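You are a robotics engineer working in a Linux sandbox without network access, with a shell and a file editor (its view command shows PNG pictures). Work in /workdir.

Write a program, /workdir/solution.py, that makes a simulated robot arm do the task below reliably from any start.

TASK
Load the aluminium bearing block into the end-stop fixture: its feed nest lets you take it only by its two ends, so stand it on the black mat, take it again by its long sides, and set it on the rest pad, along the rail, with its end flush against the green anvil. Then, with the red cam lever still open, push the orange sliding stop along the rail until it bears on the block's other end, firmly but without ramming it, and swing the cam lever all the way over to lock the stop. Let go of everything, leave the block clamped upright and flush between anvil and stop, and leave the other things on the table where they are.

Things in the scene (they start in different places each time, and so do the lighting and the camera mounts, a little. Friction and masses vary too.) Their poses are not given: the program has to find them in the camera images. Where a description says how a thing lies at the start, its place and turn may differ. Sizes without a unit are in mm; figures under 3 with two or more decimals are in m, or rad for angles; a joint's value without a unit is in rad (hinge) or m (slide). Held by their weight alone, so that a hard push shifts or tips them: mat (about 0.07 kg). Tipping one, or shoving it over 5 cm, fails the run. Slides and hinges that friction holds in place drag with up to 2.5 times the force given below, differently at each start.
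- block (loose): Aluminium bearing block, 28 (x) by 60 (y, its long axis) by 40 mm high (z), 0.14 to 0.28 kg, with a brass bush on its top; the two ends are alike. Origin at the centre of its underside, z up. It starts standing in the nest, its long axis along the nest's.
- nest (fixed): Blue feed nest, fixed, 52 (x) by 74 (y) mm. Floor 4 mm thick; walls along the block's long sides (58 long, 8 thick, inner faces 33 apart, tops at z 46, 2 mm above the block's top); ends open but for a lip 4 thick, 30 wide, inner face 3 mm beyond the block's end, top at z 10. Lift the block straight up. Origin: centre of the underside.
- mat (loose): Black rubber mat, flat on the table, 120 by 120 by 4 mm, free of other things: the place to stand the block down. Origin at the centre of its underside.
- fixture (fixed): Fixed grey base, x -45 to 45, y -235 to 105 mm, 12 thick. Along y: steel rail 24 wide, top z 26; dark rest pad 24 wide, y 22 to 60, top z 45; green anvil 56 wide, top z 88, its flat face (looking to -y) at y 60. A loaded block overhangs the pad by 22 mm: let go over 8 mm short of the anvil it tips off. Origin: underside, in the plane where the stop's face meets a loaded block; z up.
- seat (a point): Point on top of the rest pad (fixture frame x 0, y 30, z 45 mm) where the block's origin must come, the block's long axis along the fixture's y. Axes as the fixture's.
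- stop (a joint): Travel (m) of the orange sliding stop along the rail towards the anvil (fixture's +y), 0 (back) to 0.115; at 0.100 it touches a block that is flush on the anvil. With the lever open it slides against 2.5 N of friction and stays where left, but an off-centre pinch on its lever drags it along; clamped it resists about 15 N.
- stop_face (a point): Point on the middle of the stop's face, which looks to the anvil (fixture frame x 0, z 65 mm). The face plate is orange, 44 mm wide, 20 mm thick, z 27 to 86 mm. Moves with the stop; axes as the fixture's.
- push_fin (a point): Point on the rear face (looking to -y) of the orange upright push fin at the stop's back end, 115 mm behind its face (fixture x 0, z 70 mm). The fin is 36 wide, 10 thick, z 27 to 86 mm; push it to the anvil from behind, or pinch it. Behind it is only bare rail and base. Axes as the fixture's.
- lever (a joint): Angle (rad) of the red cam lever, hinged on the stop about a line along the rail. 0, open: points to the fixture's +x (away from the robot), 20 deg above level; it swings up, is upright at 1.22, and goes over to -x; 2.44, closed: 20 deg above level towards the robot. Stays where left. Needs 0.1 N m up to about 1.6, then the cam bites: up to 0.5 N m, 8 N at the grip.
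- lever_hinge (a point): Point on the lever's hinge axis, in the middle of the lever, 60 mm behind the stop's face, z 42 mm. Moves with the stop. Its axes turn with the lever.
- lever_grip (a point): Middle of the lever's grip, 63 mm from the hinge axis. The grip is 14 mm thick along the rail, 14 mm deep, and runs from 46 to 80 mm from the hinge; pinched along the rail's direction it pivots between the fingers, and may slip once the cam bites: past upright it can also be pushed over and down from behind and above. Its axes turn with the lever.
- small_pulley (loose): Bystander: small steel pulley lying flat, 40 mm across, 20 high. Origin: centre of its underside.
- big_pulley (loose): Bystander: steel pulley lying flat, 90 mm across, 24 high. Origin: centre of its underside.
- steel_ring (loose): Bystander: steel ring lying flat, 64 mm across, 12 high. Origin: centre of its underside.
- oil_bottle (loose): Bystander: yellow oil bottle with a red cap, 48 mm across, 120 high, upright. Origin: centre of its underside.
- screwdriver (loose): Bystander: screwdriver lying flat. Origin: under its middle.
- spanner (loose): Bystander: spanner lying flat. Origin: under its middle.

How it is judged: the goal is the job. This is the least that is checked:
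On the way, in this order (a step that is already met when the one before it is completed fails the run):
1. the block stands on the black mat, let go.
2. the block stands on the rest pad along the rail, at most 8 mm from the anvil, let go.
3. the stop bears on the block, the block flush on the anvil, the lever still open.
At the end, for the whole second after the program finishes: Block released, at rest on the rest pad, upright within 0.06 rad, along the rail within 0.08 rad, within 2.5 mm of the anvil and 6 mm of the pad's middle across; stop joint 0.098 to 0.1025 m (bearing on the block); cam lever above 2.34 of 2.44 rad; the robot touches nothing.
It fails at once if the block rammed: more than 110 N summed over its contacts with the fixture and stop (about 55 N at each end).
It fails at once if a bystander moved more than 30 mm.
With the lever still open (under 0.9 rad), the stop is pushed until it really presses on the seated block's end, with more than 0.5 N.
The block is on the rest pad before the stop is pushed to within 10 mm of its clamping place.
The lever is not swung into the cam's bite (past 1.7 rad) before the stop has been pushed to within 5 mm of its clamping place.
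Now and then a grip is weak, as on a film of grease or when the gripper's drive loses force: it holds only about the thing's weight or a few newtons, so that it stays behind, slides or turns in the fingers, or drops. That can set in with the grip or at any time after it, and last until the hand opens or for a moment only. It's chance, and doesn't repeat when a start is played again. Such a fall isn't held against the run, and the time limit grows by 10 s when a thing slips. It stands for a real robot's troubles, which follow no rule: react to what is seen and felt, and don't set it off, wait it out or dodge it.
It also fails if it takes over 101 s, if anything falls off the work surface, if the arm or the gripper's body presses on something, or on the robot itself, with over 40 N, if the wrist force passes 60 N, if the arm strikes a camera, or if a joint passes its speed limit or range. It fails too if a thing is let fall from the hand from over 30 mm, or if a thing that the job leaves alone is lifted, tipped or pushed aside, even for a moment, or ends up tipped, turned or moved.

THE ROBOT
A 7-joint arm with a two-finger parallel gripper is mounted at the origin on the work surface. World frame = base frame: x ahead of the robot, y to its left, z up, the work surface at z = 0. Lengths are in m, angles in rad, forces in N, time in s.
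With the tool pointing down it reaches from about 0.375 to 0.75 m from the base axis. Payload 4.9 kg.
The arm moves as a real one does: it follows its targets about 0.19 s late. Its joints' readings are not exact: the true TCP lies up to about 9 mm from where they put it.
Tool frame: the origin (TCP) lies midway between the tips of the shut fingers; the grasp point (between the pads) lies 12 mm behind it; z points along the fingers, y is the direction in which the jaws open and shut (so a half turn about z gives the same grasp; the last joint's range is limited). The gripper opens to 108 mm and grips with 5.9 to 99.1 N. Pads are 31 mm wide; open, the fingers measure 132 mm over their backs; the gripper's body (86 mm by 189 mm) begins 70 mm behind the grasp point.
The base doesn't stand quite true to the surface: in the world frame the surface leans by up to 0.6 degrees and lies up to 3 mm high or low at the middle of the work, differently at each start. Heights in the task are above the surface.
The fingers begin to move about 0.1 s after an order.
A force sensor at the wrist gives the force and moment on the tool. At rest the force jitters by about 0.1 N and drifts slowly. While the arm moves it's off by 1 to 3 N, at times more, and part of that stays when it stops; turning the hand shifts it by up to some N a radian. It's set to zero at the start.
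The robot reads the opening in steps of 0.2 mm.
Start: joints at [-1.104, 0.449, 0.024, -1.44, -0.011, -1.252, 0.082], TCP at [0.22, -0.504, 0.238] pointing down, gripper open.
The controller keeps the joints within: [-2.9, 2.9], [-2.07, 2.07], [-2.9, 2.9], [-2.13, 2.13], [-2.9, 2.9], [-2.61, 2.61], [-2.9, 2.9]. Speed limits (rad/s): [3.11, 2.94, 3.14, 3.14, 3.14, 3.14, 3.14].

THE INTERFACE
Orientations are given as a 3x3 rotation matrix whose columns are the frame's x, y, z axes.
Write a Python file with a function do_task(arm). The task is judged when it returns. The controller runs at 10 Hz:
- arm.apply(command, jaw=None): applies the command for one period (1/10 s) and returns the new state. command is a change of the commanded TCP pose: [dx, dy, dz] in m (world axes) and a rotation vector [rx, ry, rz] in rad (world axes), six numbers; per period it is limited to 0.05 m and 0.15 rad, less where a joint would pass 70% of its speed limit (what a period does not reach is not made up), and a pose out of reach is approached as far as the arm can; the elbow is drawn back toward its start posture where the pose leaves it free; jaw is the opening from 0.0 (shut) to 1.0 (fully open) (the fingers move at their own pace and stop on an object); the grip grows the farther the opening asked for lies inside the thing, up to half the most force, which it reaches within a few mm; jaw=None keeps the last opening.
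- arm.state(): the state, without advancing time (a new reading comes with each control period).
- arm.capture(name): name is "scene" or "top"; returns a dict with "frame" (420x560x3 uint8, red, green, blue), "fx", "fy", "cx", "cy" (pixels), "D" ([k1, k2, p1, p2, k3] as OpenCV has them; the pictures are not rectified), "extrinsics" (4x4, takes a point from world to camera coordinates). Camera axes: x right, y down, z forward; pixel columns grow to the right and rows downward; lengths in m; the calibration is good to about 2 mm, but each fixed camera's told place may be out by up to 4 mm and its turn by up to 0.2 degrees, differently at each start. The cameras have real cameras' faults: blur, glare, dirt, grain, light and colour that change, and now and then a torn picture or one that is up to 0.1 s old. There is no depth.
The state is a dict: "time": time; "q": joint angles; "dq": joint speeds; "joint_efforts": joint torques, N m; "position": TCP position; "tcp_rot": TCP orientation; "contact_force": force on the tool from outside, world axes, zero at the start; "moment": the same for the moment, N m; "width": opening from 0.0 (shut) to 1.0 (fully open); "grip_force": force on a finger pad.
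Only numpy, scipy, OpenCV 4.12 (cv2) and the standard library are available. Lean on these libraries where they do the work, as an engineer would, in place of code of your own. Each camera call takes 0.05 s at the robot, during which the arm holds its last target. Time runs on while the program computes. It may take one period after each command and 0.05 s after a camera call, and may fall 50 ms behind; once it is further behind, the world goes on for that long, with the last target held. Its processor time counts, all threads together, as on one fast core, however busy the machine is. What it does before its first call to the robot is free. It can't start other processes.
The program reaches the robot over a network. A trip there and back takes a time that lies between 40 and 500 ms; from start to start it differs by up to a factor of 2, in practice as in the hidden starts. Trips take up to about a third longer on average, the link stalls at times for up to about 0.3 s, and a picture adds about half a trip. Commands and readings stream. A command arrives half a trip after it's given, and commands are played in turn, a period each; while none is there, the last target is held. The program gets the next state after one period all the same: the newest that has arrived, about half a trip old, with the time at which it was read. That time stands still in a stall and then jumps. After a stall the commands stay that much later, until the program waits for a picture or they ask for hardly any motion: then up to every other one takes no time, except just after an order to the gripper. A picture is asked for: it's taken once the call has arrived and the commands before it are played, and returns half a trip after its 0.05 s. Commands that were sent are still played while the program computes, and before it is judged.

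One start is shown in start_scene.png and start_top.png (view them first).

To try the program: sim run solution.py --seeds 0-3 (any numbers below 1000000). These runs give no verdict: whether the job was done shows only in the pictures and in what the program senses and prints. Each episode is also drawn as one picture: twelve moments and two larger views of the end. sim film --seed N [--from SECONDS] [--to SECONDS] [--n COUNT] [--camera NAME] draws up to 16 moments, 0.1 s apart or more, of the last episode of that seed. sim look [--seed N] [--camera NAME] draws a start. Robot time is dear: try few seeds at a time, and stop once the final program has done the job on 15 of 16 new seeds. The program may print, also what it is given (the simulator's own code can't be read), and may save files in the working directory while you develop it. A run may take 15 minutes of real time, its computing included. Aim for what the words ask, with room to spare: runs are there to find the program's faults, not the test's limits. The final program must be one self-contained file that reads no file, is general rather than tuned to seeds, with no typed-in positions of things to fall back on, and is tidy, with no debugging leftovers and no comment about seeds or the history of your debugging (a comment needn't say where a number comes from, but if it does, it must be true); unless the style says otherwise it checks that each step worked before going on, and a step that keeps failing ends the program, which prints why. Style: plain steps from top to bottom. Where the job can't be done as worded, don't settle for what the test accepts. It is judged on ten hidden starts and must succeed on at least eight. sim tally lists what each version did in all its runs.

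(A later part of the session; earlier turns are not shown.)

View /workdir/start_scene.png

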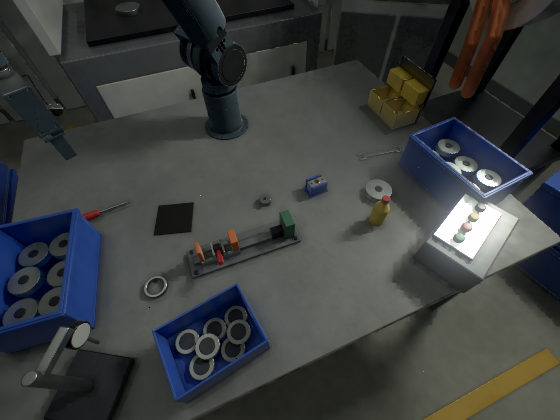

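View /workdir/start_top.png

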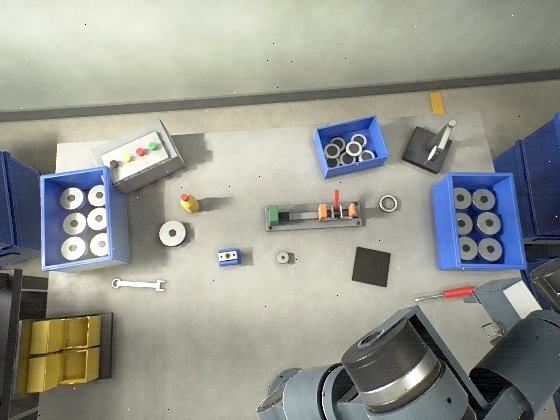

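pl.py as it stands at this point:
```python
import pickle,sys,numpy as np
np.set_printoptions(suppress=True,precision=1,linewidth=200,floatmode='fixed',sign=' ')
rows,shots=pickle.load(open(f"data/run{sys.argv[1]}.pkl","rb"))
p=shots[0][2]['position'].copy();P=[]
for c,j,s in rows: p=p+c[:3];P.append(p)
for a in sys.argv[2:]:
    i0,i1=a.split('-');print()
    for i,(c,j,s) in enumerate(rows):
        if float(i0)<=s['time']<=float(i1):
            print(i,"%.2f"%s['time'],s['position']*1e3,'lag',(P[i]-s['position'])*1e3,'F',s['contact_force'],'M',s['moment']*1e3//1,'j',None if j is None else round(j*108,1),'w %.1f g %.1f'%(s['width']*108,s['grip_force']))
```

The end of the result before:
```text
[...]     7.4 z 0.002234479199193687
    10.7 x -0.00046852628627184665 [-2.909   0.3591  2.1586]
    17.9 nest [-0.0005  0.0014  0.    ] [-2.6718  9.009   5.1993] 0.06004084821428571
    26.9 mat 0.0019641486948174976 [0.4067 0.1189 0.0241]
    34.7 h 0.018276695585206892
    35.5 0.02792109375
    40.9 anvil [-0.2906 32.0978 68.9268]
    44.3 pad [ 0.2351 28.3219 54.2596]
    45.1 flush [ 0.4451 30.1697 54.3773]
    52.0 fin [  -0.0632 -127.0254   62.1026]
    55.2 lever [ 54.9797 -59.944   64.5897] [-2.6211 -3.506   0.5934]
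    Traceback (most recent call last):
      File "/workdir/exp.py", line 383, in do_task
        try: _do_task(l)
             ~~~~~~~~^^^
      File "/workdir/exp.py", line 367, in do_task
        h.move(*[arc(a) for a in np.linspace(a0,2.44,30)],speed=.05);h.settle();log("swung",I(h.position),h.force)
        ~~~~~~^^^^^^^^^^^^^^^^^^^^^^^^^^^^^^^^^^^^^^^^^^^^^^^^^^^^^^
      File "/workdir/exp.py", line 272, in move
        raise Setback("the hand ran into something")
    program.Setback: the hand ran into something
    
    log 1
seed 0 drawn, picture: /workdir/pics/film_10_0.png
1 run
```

```bash
cd /workdir; python3 pl.py 1 9-11 15.8-19.5 26.3-27.5 43.8-45.8 50-52.6 54.3-60 | cut -c1-150
```

View /workdir/pics/film_10_0.png

```text

74 9.02 [ 607.7  171.2   74.8] lag [-0.3  0.2 -0.6] F [ 0.3 -0.1  0.2] M [ 6.0  0.0  4.0] j 78.1 w 90.1 g 0.0
75 9.11 [ 607.8  171.2   74.8] lag [-0.1  0.1 -0.6] F [ 0.1 -0.2  0.2] M [ 4.0 -4.0  0.0] j 78.1 w 90.1 g 0.0
76 9.22 [ 607.7  171.2   74.8] lag [ 0.1  0.1 -0.5] F [ 0.2 -0.4  0.2] M [ 8.0  3.0  2.0] j 78.1 w 85.4 g 0.0
77 9.31 [ 607.6  171.1   74.6] lag [ 0.1  0.1 -0.4] F [ 0.3 -0.4  0.1] M [ 4.0  9.0 -3.0] j 76.1 w 79.1 g 0.0
78 9.42 [ 607.5  171.0   74.3] lag [ 0.2  0.2 -0.0] F [ 0.3 -0.1  0.1] M [-1.0  3.0  5.0] j 74.1 w 78.1 g 0.0
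79 9.45 [ 607.4  171.0   74.2] lag [ 0.1  0.3  0.1] F [ 0.3 -0.1  0.1] M [ 4.0  4.0 -5.0] j 72.1 w 78.1 g 0.0
80 9.60 [ 607.5  171.0   74.1] lag [-0.0  0.3  0.1] F [ 0.5 -0.2  0.3] M [  5.0  10.0   4.0] j 70.1 w 74.9 g 0.0
81 9.72 [ 607.6  171.1   74.2] lag [-0.0  0.2 -0.0] F [ 0.2 -0.3  0.0] M [ 4.0 -1.0 -4.0] j 68.1 w 73.1 g 0.0
82 9.81 [ 607.5  171.1   74.2] lag [ 0.1  0.2 -0.0] F [ 0.2 -0.4  0.1] M [ 3.0  2.0 -7.0] j 66.1 w 71.4 g 0.0
83 9.93 [ 607.5  171.1   74.3] lag [ 0.1  0.2 -0.0] F [ 0.5 -0.3 -0.1] M [ 4.0  7.0  2.0] j 64.1 w 68.9 g 0.0
84 10.02 [ 607.6  171.1   74.4] lag [-0.1  0.2 -0.1] F [ 0.0 -0.2  0.1] M [ 1.0  3.0  4.0] j 62.1 w 67.2 g 0.0
85 10.12 [ 607.7  171.2   74.4] lag [-0.1  0.1 -0.2] F [ 0.5 -0.3  0.2] M [ 10.0   6.0   1.0] j 60.1 w 65.1 g 0.0
86 10.21 [ 607.7  171.1   74.4] lag [ 0.0  0.1 -0.2] F [ 0.3 -0.2 -0.1] M [ 2.0  6.0 -2.0] j 58.1 w 63.2 g 0.0
87 10.32 [ 607.6  171.1   74.4] lag [ 0.0  0.1 -0.1] F [ 0.2 -0.4  0.0] M [-1.0 10.0 -6.0] j 56.1 w 61.1 g 0.0
88 10.39 [ 607.7  171.2   74.4] lag [-0.0  0.1 -0.1] F [ 0.3 -0.1 -0.2] M [ 4.0  6.0 -8.0] j 54.1 w 59.8 g 0.0
89 10.52 [ 607.4  171.2   74.3] lag [ 0.3  0.0 -0.1] F [-1.9  0.3  1.2] M [ 113.0  470.0   21.0] j 52.1 w 57.1 g 0.9
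90 10.62 [ 607.1  171.3   74.3] lag [ 0.3  0.1 -0.1] F [-2.5  0.4  1.6] M [ 184.0  745.0  257.0] j 49.0 w 56.1 g 49.5
91 10.71 [ 607.1  171.3   74.3] lag [ 0.0  0.1 -0.1] F [-2.9  0.4  2.2] M [ 206.0  878.0  258.0] j 49.0 w 56.1 g 49.5
92 10.81 [ 607.1  171.3   74.3] lag [ 0.0  0.1 -0.1] F [-2.6  0.8  1.8] M [ 299.0  807.0  371.0] j 80.0 w 56.1 g 49.5
93 10.90 [ 607.1  171.3   74.3] lag [ 0.0  0.1 -0.1] F [-3.3  0.5  1.0] M [  227.0  1049.0   425.0] j 80.0 w 56.1 g 49.5

142 15.82 [ 459.0 -226.1   22.4] lag [-0.1  0.2 -0.3] F [-0.9 -0.6  0.2] M [  3.0  27.0  15.0] j None w 99.9 g 0.0
143 15.89 [ 459.1 -226.1   22.3] lag [-0.1  0.2 -0.2] F [-0.8 -0.5  0.0] M [ 10.0  27.0  10.0] j None w 99.9 g 0.0
144 15.99 [ 459.1 -226.1   22.3] lag [-0.2  0.2 -0.2] F [-1.0 -0.5  0.2] M [ 19.0  21.0  15.0] j None w 99.9 g 0.0
145 16.12 [ 459.2 -226.1   22.3] lag [-0.2 -0.0 -0.1] F [-0.7 -0.4 -0.1] M [ 13.0  28.0   8.0] j 84.0 w 99.9 g 0.0
146 16.21 [ 459.3 -226.1   22.2] lag [-0.2 -0.0 -0.1] F [-1.0 -0.5 -0.0] M [ 11.0  24.0  10.0] j 84.0 w 99.9 g 0.0
147 16.31 [ 459.2 -226.2   22.2] lag [-0.1 -0.1 -0.1] F [-0.9 -0.7  0.1] M [ 13.0  26.0   2.0] j 84.0 w 98.5 g 0.0
148 16.40 [ 459.2 -226.2   22.2] lag [-0.1  0.0 -0.1] F [-1.1 -0.5  0.0] M [  5.0  27.0  14.0] j 84.0 w 88.8 g 0.0
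149 16.52 [ 459.1 -226.3   22.2] lag [-0.1  0.1 -0.1] F [-1.0 -0.3  0.3] M [  8.0  20.0  11.0] j 82.0 w 84.4 g 0.0
150 16.61 [ 459.1 -226.4   22.2] lag [-0.0  0.0 -0.1] F [-0.8 -0.4 -0.2] M [  9.0  29.0  13.0] j 80.0 w 84.0 g 0.0
151 16.70 [ 459.1 -226.4   22.2] lag [-0.0  0.0 -0.1] F [-0.9 -0.4  0.0] M [ 16.0  24.0   8.0] j 78.0 w 83.3 g 0.0
152 16.82 [ 459.2 -226.4   22.2] lag [-0.0  0.0 -0.1] F [-0.7 -0.3 -0.0] M [ 15.0  23.0  12.0] j 76.0 w 81.0 g 0.0
153 16.90 [ 459.2 -226.5   22.2] lag [-0.0  0.1 -0.1] F [-0.7 -0.3  0.1] M [ 12.0  24.0   5.0] j 74.0 w 79.4 g 0.0
154 17.02 [ 459.2 -226.5   22.2] lag [-0.0  0.0 -0.1] F [-0.8 -0.3  0.0] M [  6.0  21.0  13.0] j 72.0 w 77.0 g 0.0
155 17.11 [ 459.2 -226.6   22.2] lag [ 0.0  0.0 -0.1] F [-0.9 -0.3  0.2] M [  7.0  25.0   4.0] j 70.0 w 75.2 g 0.0
156 17.22 [ 459.2 -226.6   22.2] lag [-0.0  0.0 -0.1] F [-0.8 -0.4 -0.0] M [ 11.0  31.0  11.0] j 68.0 w 73.1 g 0.0
157 17.32 [ 459.2 -226.6   22.2] lag [-0.0  0.0 -0.1] F [-0.7 -0.5 -0.0] M [  9.0  28.0   9.0] j 66.0 w 71.0 g 0.0
158 17.41 [ 459.2 -226.7   22.2] lag [-0.0  0.1 -0.1] F [-0.7 -0.4 -0.1] M [  9.0  30.0  10.0] j 64.0 w 69.3 g 0.0
159 17.52 [ 459.2 -226.6   22.2] lag [ 0.0 -0.1 -0.1] F [-1.1  0.0  0.1] M [ 102.0   42.0   14.0] j 62.0 w 67.0 g 0.2
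160 17.62 [ 459.2 -226.7   22.2] lag [-0.0  0.1 -0.1] F [-0.9 -0.2 -0.3] M [ 89.0  48.0  16.0] j 60.0 w 65.1 g 0.2
161 17.70 [ 459.0 -226.0   22.1] lag [ 0.2 -0.6 -0.0] F [-1.7  6.5  3.2] M [1590.0  198.0 -117.0] j 58.0 w 63.6 g 3.2
162 17.82 [ 458.6 -224.9   22.0] lag [ 0.4 -1.1  0.1] F [-2.2  8.8  6.3] M [2235.0  389.0 -159.0] j 53.0 w 61.1 g 4.6
163 17.92 [ 458.5 -224.5   22.0] lag [ 0.2 -0.5  0.1] F [-2.7  9.0  5.2] M [2202.0  478.0 -164.0] j 53.0 w 60.0 g 49.5
164 18.01 [ 458.5 -224.5   22.0] lag [ 0.2 -0.5  1.4] F [-2.1  8.3  4.7] M [2085.0  358.0 -148.0] j None w 60.0 g 49.5
165 18.10 [ 458.5 -224.4   22.0] lag [ 0.2 -0.5  4.9] F [-1.4  6.0  2.0] M [1537.0  227.0 -115.0] j None w 60.0 g 49.5
166 18.22 [ 458.5 -224.4   22.2] lag [ 0.2 -0.5 10.2] F [-1.2  3.1 -5.4] M [749.0  27.0 -61.0] j None w 60.0 g 49.5
167 18.32 [ 458.3 -224.5   22.6] lag [ 0.4 -0.4 16.3] F [-0.6  2.2 -4.7] M [550.0 -51.0 -58.0] j None w 60.0 g 49.5
168 18.38 [ 457.9 -224.6   23.9] lag [ 0.7 -0.3 22.4] F [-1.1  2.3 -4.3] M [508.0  49.0 -37.0] j None w 60.0 g 49.5
169 18.52 [ 457.8 -224.7   30.4] lag [ 0.9 -0.2 23.5] F [-2.5  2.9 -5.8] M [682.0 234.0 -34.0] j None w 60.0 g 49.5
170 18.62 [ 458.1 -224.7   36.8] lag [ 0.6 -0.2 24.5] F [-2.7  4.2 -6.0] M [809.0 280.0 -41.0] j None w 60.0 g 49.5
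171 18.71 [ 458.4 -224.8   43.3] lag [ 0.3 -0.1 24.6] F [-2.1  3.5 -5.4] M [710.0 254.0 -28.0] j None w 60.0 g 49.5
172 18.82 [ 459.6 -226.2   52.0] lag [-0.9  1.3 21.2] F [-0.8  0.4 -1.7] M [-25.0   1.0   6.0] j None w 60.0 g 49.5
173 18.92 [ 459.3 -226.0   59.3] lag [-0.7  1.1 17.5] F [-0.5 -0.3 -1.9] M [ 13.0  40.0   4.0] j None w 60.0 g 49.5
174 19.01 [ 459.2 -225.7   65.2] lag [-0.5  0.7 12.9] F [-1.1 -0.8 -2.3] M [  9.0  34.0  13.0] j None w 60.0 g 49.5
175 19.11 [ 459.1 -225.5   70.7] lag [-1.8  0.7  7.4] F [-1.1 -0.7 -1.6] M [ 20.0  33.0   6.0] j None w 60.0 g 49.5
176 19.22 [ 459.0 -225.3   75.0] lag [-4.2  2.7  3.1] F [-1.2 -0.1 -1.3] M [ 15.0  38.0  11.0] j None w 60.0 g 49.5
177 19.31 [ 458.7 -225.2   76.9] lag [-4.9  9.1  1.3] F [-1.0 -0.5 -1.8] M [  9.0  21.0   5.0] j None w 60.0 g 49.5
178 19.42 [ 458.0 -224.9   77.9] lag [-5.4 17.4  0.2] F [-0.4 -0.8 -1.8] M [-29.0 -20.0   7.0] j None w 60.0 g 49.5

247 26.32 [ 406.7  118.9   27.4] lag [-0.0  0.2 -2.5] F [-1.0 -0.6 -1.7] M [ 13.0  45.0  11.0] j None w 60.0 g 49.5
248 26.39 [ 406.7  118.9   27.0] lag [-0.1  0.1 -2.7] F [-0.8 -0.5 -1.4] M [ 13.0  43.0   9.0] j None w 60.0 g 49.5
249 26.52 [ 406.7  118.9   26.2] lag [-0.1  0.2 -2.2] F [-1.1 -0.2 -1.7] M [  7.0  50.0   8.0] j None w 60.0 g 49.5
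250 26.62 [ 406.7  118.9   25.5] lag [-0.0  0.2 -2.4] F [-1.1 -0.4 -1.7] M [ 11.0  45.0  14.0] j None w 60.0 g 49.5
251 26.72 [ 406.7  118.9   25.0] lag [-0.0  0.2 -2.5] F [-1.0 -0.5 -1.7] M [  3.0  49.0   2.0] j None w 60.0 g 49.5
252 26.82 [ 406.7  118.9   24.6] lag [-0.1  0.2 -2.6] F [-1.0 -0.6 -1.7] M [ 11.0  48.0  10.0] j None w 60.0 g 49.5
253 26.92 [ 406.7  118.9   24.1] lag [-0.1  0.2 -2.5] F [-1.1 -0.6  1.8] M [  63.0  111.0   17.0] j None w 60.0 g 49.5
254 26.92 [ 406.7  118.9   24.1] lag [-0.1  0.2 -0.2] F [-1.1 -0.6  1.8] M [  63.0  111.0   17.0] j None w 60.0 g 49.5
255 26.92 [ 406.7  118.9   24.1] lag [-0.1  0.2 -0.2] F [-1.1 -0.6  1.8] M [  63.0  111.0   17.0] j 80.0 w 60.0 g 49.5
256 27.19 [ 406.8  118.9   23.8] lag [-0.2  0.2  0.0] F [-7.1  0.5 40.3] M [ 1081.0  1626.0    95.0] j 80.0 w 60.0 g 49.6
257 27.32 [ 406.8  118.8   23.8] lag [-0.2  0.2  0.0] F [-7.5  0.7 39.6] M [ 1094.0  1750.0   111.0] j 80.0 w 60.0 g 49.6
258 27.41 [ 406.8  118.8   23.8] lag [-0.1  0.2  0.1] F [-2.0 -0.9 -1.1] M [-15.0 128.0  10.0] j 80.0 w 61.1 g 0.0

415 43.80 [ 601.1  128.6   58.4] lag [-0.1  0.2 -2.4] F [ 0.1  0.2 -1.5] M [ 19.0   9.0   1.0] j None w 27.9 g 49.5
416 43.88 [ 601.1  128.6   58.0] lag [-0.1  0.2 -2.5] F [ 0.5 -0.2 -1.6] M [ 20.0   5.0   3.0] j None w 27.9 g 49.5
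417 43.98 [ 601.1  128.6   57.4] lag [-0.0  0.2 -2.4] F [ 0.2 -0.2 -1.5] M [ 8.0  0.0 -2.0] j None w 27.9 g 49.5
418 44.11 [ 601.1  128.6   56.6] lag [-0.1  0.2 -2.2] F [ 0.3 -0.2 -0.9] M [ 22.0  24.0   4.0] j None w 27.9 g 49.5
419 44.20 [ 601.3  128.6   56.5] lag [-0.2  0.2 -2.9] F [-1.3  0.0  8.0] M [ 220.0  457.0   32.0] j None w 27.9 g 49.5
420 44.28 [ 601.5  128.5   56.4] lag [-0.4  0.2  0.0] F [-2.1  0.3 13.6] M [ 316.0  737.0   30.0] j None w 27.9 g 49.5
421 44.39 [ 601.7  128.5   56.4] lag [-0.6  0.2  0.1] F [-3.8  0.2 21.3] M [  439.0  1162.0    45.0] j None w 27.9 g 49.5
422 44.50 [ 601.8  128.5   56.4] lag [-0.5  2.2  0.1] F [-4.7  0.3 26.4] M [  504.0  1413.0    39.0] j None w 27.9 g 49.5
423 44.60 [ 601.9  128.5   56.5] lag [-0.3  4.2  0.0] F [-1.5 -0.1 12.6] M [ 253.0  531.0   25.0] j None w 27.9 g 49.5
424 44.68 [ 601.9  128.5   56.5] lag [ 0.0  6.0  0.0] F [-1.5 -1.0  9.8] M [  48.0  513.0   34.0] j None w 27.9 g 49.5
425 44.79 [ 601.9  128.6   56.5] lag [ 0.0  6.0 -0.0] F [-0.1 -2.2  9.2] M [-247.0  148.0   26.0] j None w 27.9 g 49.5
426 44.90 [ 601.8  129.9   56.6] lag [ 0.1  4.7 -0.1] F [ 0.3 -0.6  1.7] M [-67.0  16.0   0.0] j None w 27.9 g 49.5
427 45.00 [ 601.7  130.4   56.6] lag [ 0.3  5.6 -0.1] F [ 0.6 -8.6  2.1] M [-1637.0    27.0    75.0] j None w 27.9 g 49.5
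428 45.10 [ 601.7  130.3   56.6] lag [-0.3  0.4 -0.1] F [-0.3 -9.3  2.6] M [-1755.0   167.0    90.0] j None w 27.9 g 49.5
429 45.19 [ 601.7  130.3   56.6] lag [-0.3  0.4 -0.2] F [ -0.3 -11.2   2.2] M [-2050.0   152.0   108.0] j 50.0 w 27.9 g 49.5
430 45.29 [ 601.7  130.3   56.7] lag [-0.3  0.4 -0.2] F [ -0.9 -12.0   2.7] M [-2292.0   244.0   120.0] j 50.0 w 27.9 g 49.5
431 45.40 [ 601.7  130.3   56.6] lag [-0.4  0.4 -0.1] F [-0.6 -4.7  4.0] M [-740.0  199.0   49.0] j 50.0 w 28.1 g 8.9
432 45.49 [ 601.6  131.5   55.9] lag [-0.3 -0.8  0.5] F [ 0.4 -0.4 -0.0] M [24.0 -2.0 -4.0] j 50.0 w 36.1 g 0.0
433 45.56 [ 601.2  131.4   55.8] lag [ 0.1 -0.7  0.7] F [ 0.1 -0.4 -0.1] M [  7.0  14.0   3.0] j 50.0 w 44.5 g 0.0
434 45.70 [ 601.2  131.0   56.2] lag [ 0.1 -0.3  6.1] F [ 0.2 -0.3  0.2] M [ 4.0  3.0 -4.0] j None w 49.8 g 0.0
435 45.80 [ 601.3  131.0   56.4] lag [ 0.0 -0.4 19.7] F [ 0.1 -0.3  0.2] M [ 2.0  3.0  9.0] j None w 50.0 g 0.0

472 50.00 [573.0 -68.9  64.5] lag [ 2.6 18.5 -0.3] F [-2.9 -3.6  3.1] M [-648.0  564.0   76.0] j None w 0.4 g 1.9
473 50.11 [573.9 -62.5  64.5] lag [ 2.5 17.3 -0.2] F [-3.0 -3.3  3.2] M [-628.0  599.0   70.0] j None w 0.4 g 1.9
474 50.20 [574.7 -57.3  64.4] lag [ 2.3 16.6 -0.2] F [-3.7 -3.2  3.0] M [-628.0  611.0   76.0] j None w 0.4 g 1.9
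475 50.31 [575.5 -51.3  64.3] lag [ 2.0 14.5 -0.1] F [-3.4 -3.7  2.7] M [-630.0  606.0   75.0] j None w 0.4 g 1.9
476 50.40 [576.2 -46.6  64.3] lag [ 1.8 12.8 -0.1] F [-3.0 -3.3  2.9] M [-623.0  611.0   75.0] j None w 0.4 g 1.9
477 50.50 [576.8 -41.9  64.3] lag [ 1.4 10.1 -0.1] F [-3.9 -3.5  3.1] M [-595.0  638.0   81.0] j None w 0.4 g 1.8
478 50.61 [577.4 -37.7  64.3] lag [ 0.9  6.6 -0.1] F [-4.0 -2.7  3.0] M [-586.0  644.0   74.0] j None w 0.4 g 1.8
479 50.68 [577.8 -35.3  64.3] lag [ 0.6  4.2 -0.1] F [-3.6 -2.4  2.9] M [-578.0  639.0   75.0] j None w 0.4 g 1.8
480 50.73 [577.9 -34.1  64.3] lag [ 0.4  3.0 -0.1] F [-3.7 -2.9  3.2] M [-564.0  642.0   75.0] j None w 0.4 g 1.8
481 50.91 [578.2 -31.9  64.3] lag [ 0.1  0.7 -0.1] F [-4.0 -3.1  2.7] M [-536.0  696.0   68.0] j None w 0.4 g 1.7
482 51.01 [578.3 -31.6  64.3] lag [ 0.4  2.5 -0.1] F [-3.9 -3.1  2.7] M [-549.0  701.0   80.0] j None w 0.4 g 1.7
483 51.11 [578.3 -31.5  64.3] lag [ 0.7  4.3 -0.1] F [-4.0 -3.2  1.9] M [-551.0  717.0   82.0] j None w 0.4 g 1.7
484 51.21 [578.3 -31.5  64.3] lag [ 0.9  5.9 -0.1] F [-4.2 -3.4  2.1] M [-570.0  727.0   86.0] j None w 0.4 g 1.7
485 51.31 [578.4 -30.8  64.3] lag [ 0.8  5.3 -0.1] F [-4.2 -3.5  2.0] M [-597.0  752.0   70.0] j None w 0.4 g 1.8
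486 51.42 [578.6 -29.0  64.3] lag [ 0.6  4.1 -0.1] F [-4.4 -3.1  2.0] M [-581.0  797.0   79.0] j None w 0.4 g 1.8
487 51.51 [578.9 -27.3  64.3] lag [ 0.6  4.2 -0.1] F [-4.3 -2.8  1.8] M [-542.0  815.0   76.0] j None w 0.4 g 1.7
488 51.61 [579.1 -26.0  64.3] lag [ 0.7  4.7 -0.1] F [-4.1 -2.9  1.5] M [-549.0  762.0   75.0] j None w 0.4 g 1.7
489 51.71 [579.2 -25.5  64.3] lag [ 0.8  5.4 -0.1] F [-4.2 -3.4  1.2] M [-661.0  784.0   93.0] j None w 0.4 g 1.9
490 51.81 [579.2 -25.2  64.3] lag [ 0.8  5.6 -0.1] F [-4.3 -6.9  0.2] M [-1360.0   813.0   110.0] j None w 0.4 g 3.6
491 51.92 [579.1 -25.2  64.3] lag [ 0.9  5.9 -0.1] F [ -4.7 -11.8  -0.5] M [-2378.0   848.0   159.0] j None w 0.4 g 6.0
492 51.98 [579.1 -25.2  64.4] lag [-0.6 -5.0 -0.1] F [ -4.9 -14.5  -0.8] M [-2953.0   860.0   169.0] j None w 0.4 g 7.3
493 52.10 [579.1 -25.2  64.3] lag [-0.6 -5.3  4.9] F [ -4.6 -17.6  -1.4] M [-3597.0   888.0   197.0] j None w 0.4 g 8.8
494 52.21 [579.1 -25.2  64.4] lag [-0.7 -6.0 16.8] F [ -4.6 -16.6  -1.2] M [-3419.0   788.0   193.0] j None w 0.4 g 8.4
495 52.30 [579.1 -25.3  64.2] lag [-0.9 -6.8 31.1] F [-2.4 -4.5  1.6] M [-797.0  381.0   63.0] j None w 0.4 g 2.1
496 52.41 [579.4 -26.5  65.4] lag [-1.3 -6.3 41.9] F [-0.5 -0.4 -0.4] M [  6.0 -14.0   9.0] j None w 0.4 g 0.0
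497 52.48 [578.7 -28.0  69.5] lag [-0.6 -5.1 42.7] F [-0.7 -0.6 -0.5] M [18.0 29.0 -2.0] j None w 0.4 g 0.0
498 52.59 [578.6 -30.1  81.1] lag [  3.1   0.8  31.1] F [-0.8 -0.3 -0.2] M [ 11.0  25.0  10.0] j 34.0 w 0.4 g 0.0

515 54.30 [ 643.6   34.0   67.8] lag [-0.3  0.4 -1.0] F [-0.5 -0.1  0.3] M [ 27.0  19.0  14.0] j None w 34.0 g 0.0
516 54.40 [ 643.6   34.1   67.6] lag [-0.3  0.3 -0.8] F [-0.6  0.0  0.5] M [ 28.0  25.0   3.0] j None w 34.0 g 0.0
517 54.51 [ 643.4   34.1   67.3] lag [-0.1  0.3 -0.5] F [-0.6 -0.0  0.5] M [ 18.0  29.0   6.0] j None w 34.0 g 0.0
518 54.61 [ 643.2   34.1   67.0] lag [ 0.0  0.2 -0.2] F [-0.7  0.0  0.4] M [ 26.0  17.0   7.0] j 7.0 w 34.0 g 0.0
519 54.72 [ 643.1   34.2   66.8] lag [ 0.2  0.2 -0.1] F [-0.8  0.1  0.4] M [ 24.0  25.0   7.0] j 7.0 w 34.0 g 0.0
520 54.81 [ 642.9   34.2   66.7] lag [ 0.3  0.2  0.1] F [-0.7 -0.1  0.4] M [ 25.0  22.0   9.0] j 7.0 w 34.0 g 0.0
521 54.91 [ 642.9   34.2   66.7] lag [ 0.3  0.2  0.1] F [-0.7  0.1  0.0] M [ 27.0  22.0   7.0] j 7.0 w 27.7 g 0.0
522 55.00 [ 643.1   34.2   66.8] lag [ 0.1  0.2 -0.0] F [-0.8  0.1  0.3] M [ 28.0  16.0   2.0] j 7.0 w 16.4 g 0.0
523 55.11 [ 643.0   33.4   66.8] lag [ 0.2  0.9 -0.0] F [-2.2 -2.7  0.6] M [-353.0  299.0  222.0] j 7.0 w 13.9 g 49.5
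524 55.20 [ 643.1   33.5   66.8] lag [ 0.2  0.9 -0.0] F [-2.6 -3.5  0.6] M [-606.0  396.0  265.0] j 7.0 w 13.9 g 49.5
525 55.31 [ 643.1   33.5   66.8] lag [ 0.1  0.9  0.1] F [-2.8 -4.0  0.3] M [-741.0  474.0  287.0] j None w 13.9 g 49.5
526 55.41 [ 643.1   33.5   66.8] lag [-0.3  0.9  0.7] F [-3.1 -4.8  0.2] M [-916.0  504.0  314.0] j None w 13.9 g 49.5
527 55.51 [ 643.0   33.5   66.8] lag [-0.9  1.0  1.5] F [-1.8 -4.9 -1.8] M [-914.0  203.0  307.0] j None w 13.9 g 49.5
528 55.61 [ 643.0   33.5   66.9] lag [-1.6  1.1  2.7] F [ 0.3 -5.3 -4.1] M [-1074.0  -199.0   325.0] j None w 13.9 g 49.5
529 55.71 [ 643.0   33.5   66.9] lag [-2.6  1.3  4.1] F [ 0.3 -6.0 -5.4] M [-1140.0  -327.0   338.0] j None w 13.9 g 49.5
530 55.81 [ 642.8   33.6   67.3] lag [-3.7  1.4  5.4] F [  2.1  -6.4 -11.6] M [-1310.0 -1104.0   353.0] j None w 13.9 g 49.5
531 55.91 [ 642.3   33.6   67.9] lag [-4.8  1.6  6.8] F [  4.3  -7.1 -16.3] M [-1483.0 -1821.0   434.0] j None w 13.9 g 49.5
532 55.98 [ 641.7   33.7   68.8] lag [-6.1  1.8  7.9] F [  2.7  -7.4 -15.9] M [-1521.0 -1537.0   465.0] j None w 13.9 g 49.5
533 56.10 [ 640.2   33.9   70.7] lag [-6.7  1.9  8.3] F [  3.3  -7.3 -16.3] M [-1531.0 -1561.0   454.0] j None w 13.9 g 49.6
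534 56.19 [ 638.8   34.1   72.4] lag [-7.8  2.0  8.8] F [  3.0  -7.5 -17.0] M [-1533.0 -1570.0   430.0] j None w 13.9 g 49.6
535 56.30 [ 636.8   34.4   74.6] lag [-8.5  2.1  8.9] F [  3.1  -7.4 -17.6] M [-1538.0 -1589.0   413.0] j None w 13.9 g 49.6
536 56.41 [ 634.5   34.7   76.9] lag [-9.3  2.2  8.8] F [  3.7  -7.5 -17.1] M [-1543.0 -1619.0   408.0] j None w 13.9 g 49.6
537 56.48 [ 632.7   35.0   78.6] lag [-10.8   2.4   9.3] F [  3.9  -7.8 -16.9] M [-1536.0 -1704.0   388.0] j None w 13.9 g 49.6
538 56.58 [ 630.0   35.3   80.9] lag [-11.7   2.6   9.1] F [  4.9  -7.4 -17.1] M [-1493.0 -1817.0   368.0] j None w 13.9 g 49.6
539 56.71 [ 626.4   35.9   83.6] lag [-12.0   2.6   8.2] F [  4.9  -7.5 -17.1] M [-1517.0 -1869.0   342.0] j None w 13.9 g 49.6
540 56.81 [ 623.3   36.4   85.7] lag [-13.0   2.7   7.7] F [  5.0  -7.7 -17.7] M [-1518.0 -1948.0   325.0] j None w 13.9 g 49.6
541 56.91 [ 619.8   36.9   87.8] lag [-13.9   2.8   7.1] F [  6.0  -7.4 -17.6] M [-1534.0 -2020.0   294.0] j None w 13.9 g 49.6
542 57.01 [ 616.1   37.4   89.7] lag [-14.8   2.9   6.2] F [  5.2  -7.4 -17.8] M [-1526.0 -2109.0   267.0] j None w 13.9 g 49.6
543 57.08 [ 613.2   37.8   91.0] lag [-16.6   3.2   5.7] F [  6.1  -7.5 -18.6] M [-1541.0 -2184.0   242.0] j None w 13.9 g 49.6
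544 57.21 [ 608.1   38.6   92.9] lag [-16.3   3.1   4.2] F [  7.2  -8.2 -17.8] M [-1562.0 -2372.0   232.0] j None w 13.9 g 49.6
545 57.28 [ 605.0   39.0   93.9] lag [-18.1   3.4   3.2] F [  8.3  -8.3 -17.2] M [-1575.0 -2490.0   226.0] j None w 13.9 g 49.6
546 57.39 [ 600.4   39.7   95.0] lag [-18.3   3.4   1.8] F [  8.9  -8.5 -16.7] M [-1619.0 -2691.0   209.0] j None w 13.9 g 49.6
547 57.51 [ 595.4   40.4   95.9] lag [-18.1   3.3   0.3] F [ 10.5  -8.7 -15.0] M [-1659.0 -2928.0   197.0] j None w 13.9 g 49.6
548 57.61 [ 591.1   41.0   96.3] lag [-18.6   3.4  -1.2] F [ 11.0  -8.9 -13.6] M [-1695.0 -3088.0   205.0] j None w 13.9 g 49.6
549 57.71 [ 586.8   41.7   96.4] lag [-18.9   3.4  -2.7] F [ 11.1  -9.1 -10.5] M [-1721.0 -3237.0   197.0] j None w 13.9 g 49.6
550 57.80 [ 582.9   42.2   96.2] lag [-19.5   3.5  -4.3] F [11.8 -9.1 -6.2] M [-1737.0 -3318.0   205.0] j None w 13.9 g 49.6
551 57.88 [ 579.4   42.7   95.9] lag [-20.2   3.6  -6.0] F [12.1 -9.3 -3.1] M [-1728.0 -3306.0   201.0] j None w 13.9 g 49.6
552 58.00 [ 574.4   43.5   95.0] lag [-19.2   3.4  -7.4] F [11.6 -8.2  3.6] M [-1687.0 -3148.0   226.0] j None w 13.9 g 49.6
553 58.10 [ 570.2   44.1   93.9] lag [-18.7   3.3  -8.7] F [ 9.7 -8.7  9.8] M [-1615.0 -2846.0   226.0] j None w 13.9 g 49.6
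554 58.20 [ 566.1   44.6   92.6] lag [-18.0   3.3 -10.0] F [ 7.4 -8.5 17.5] M [-1522.0 -2487.0   239.0] j None w 13.9 g 49.6
555 58.30 [ 562.1   45.2   91.0] lag [-17.1   3.1 -11.2] F [ 4.8 -7.8 23.9] M [-1399.0 -2010.0   269.0] j None w 13.9 g 49.6
556 58.41 [ 557.6   45.8   88.8] lag [ 5.4 -2.2  6.2] F [ 2.3 -6.8 29.5] M [-1254.0 -1381.0   295.0] j None w 13.9 g 49.5
```

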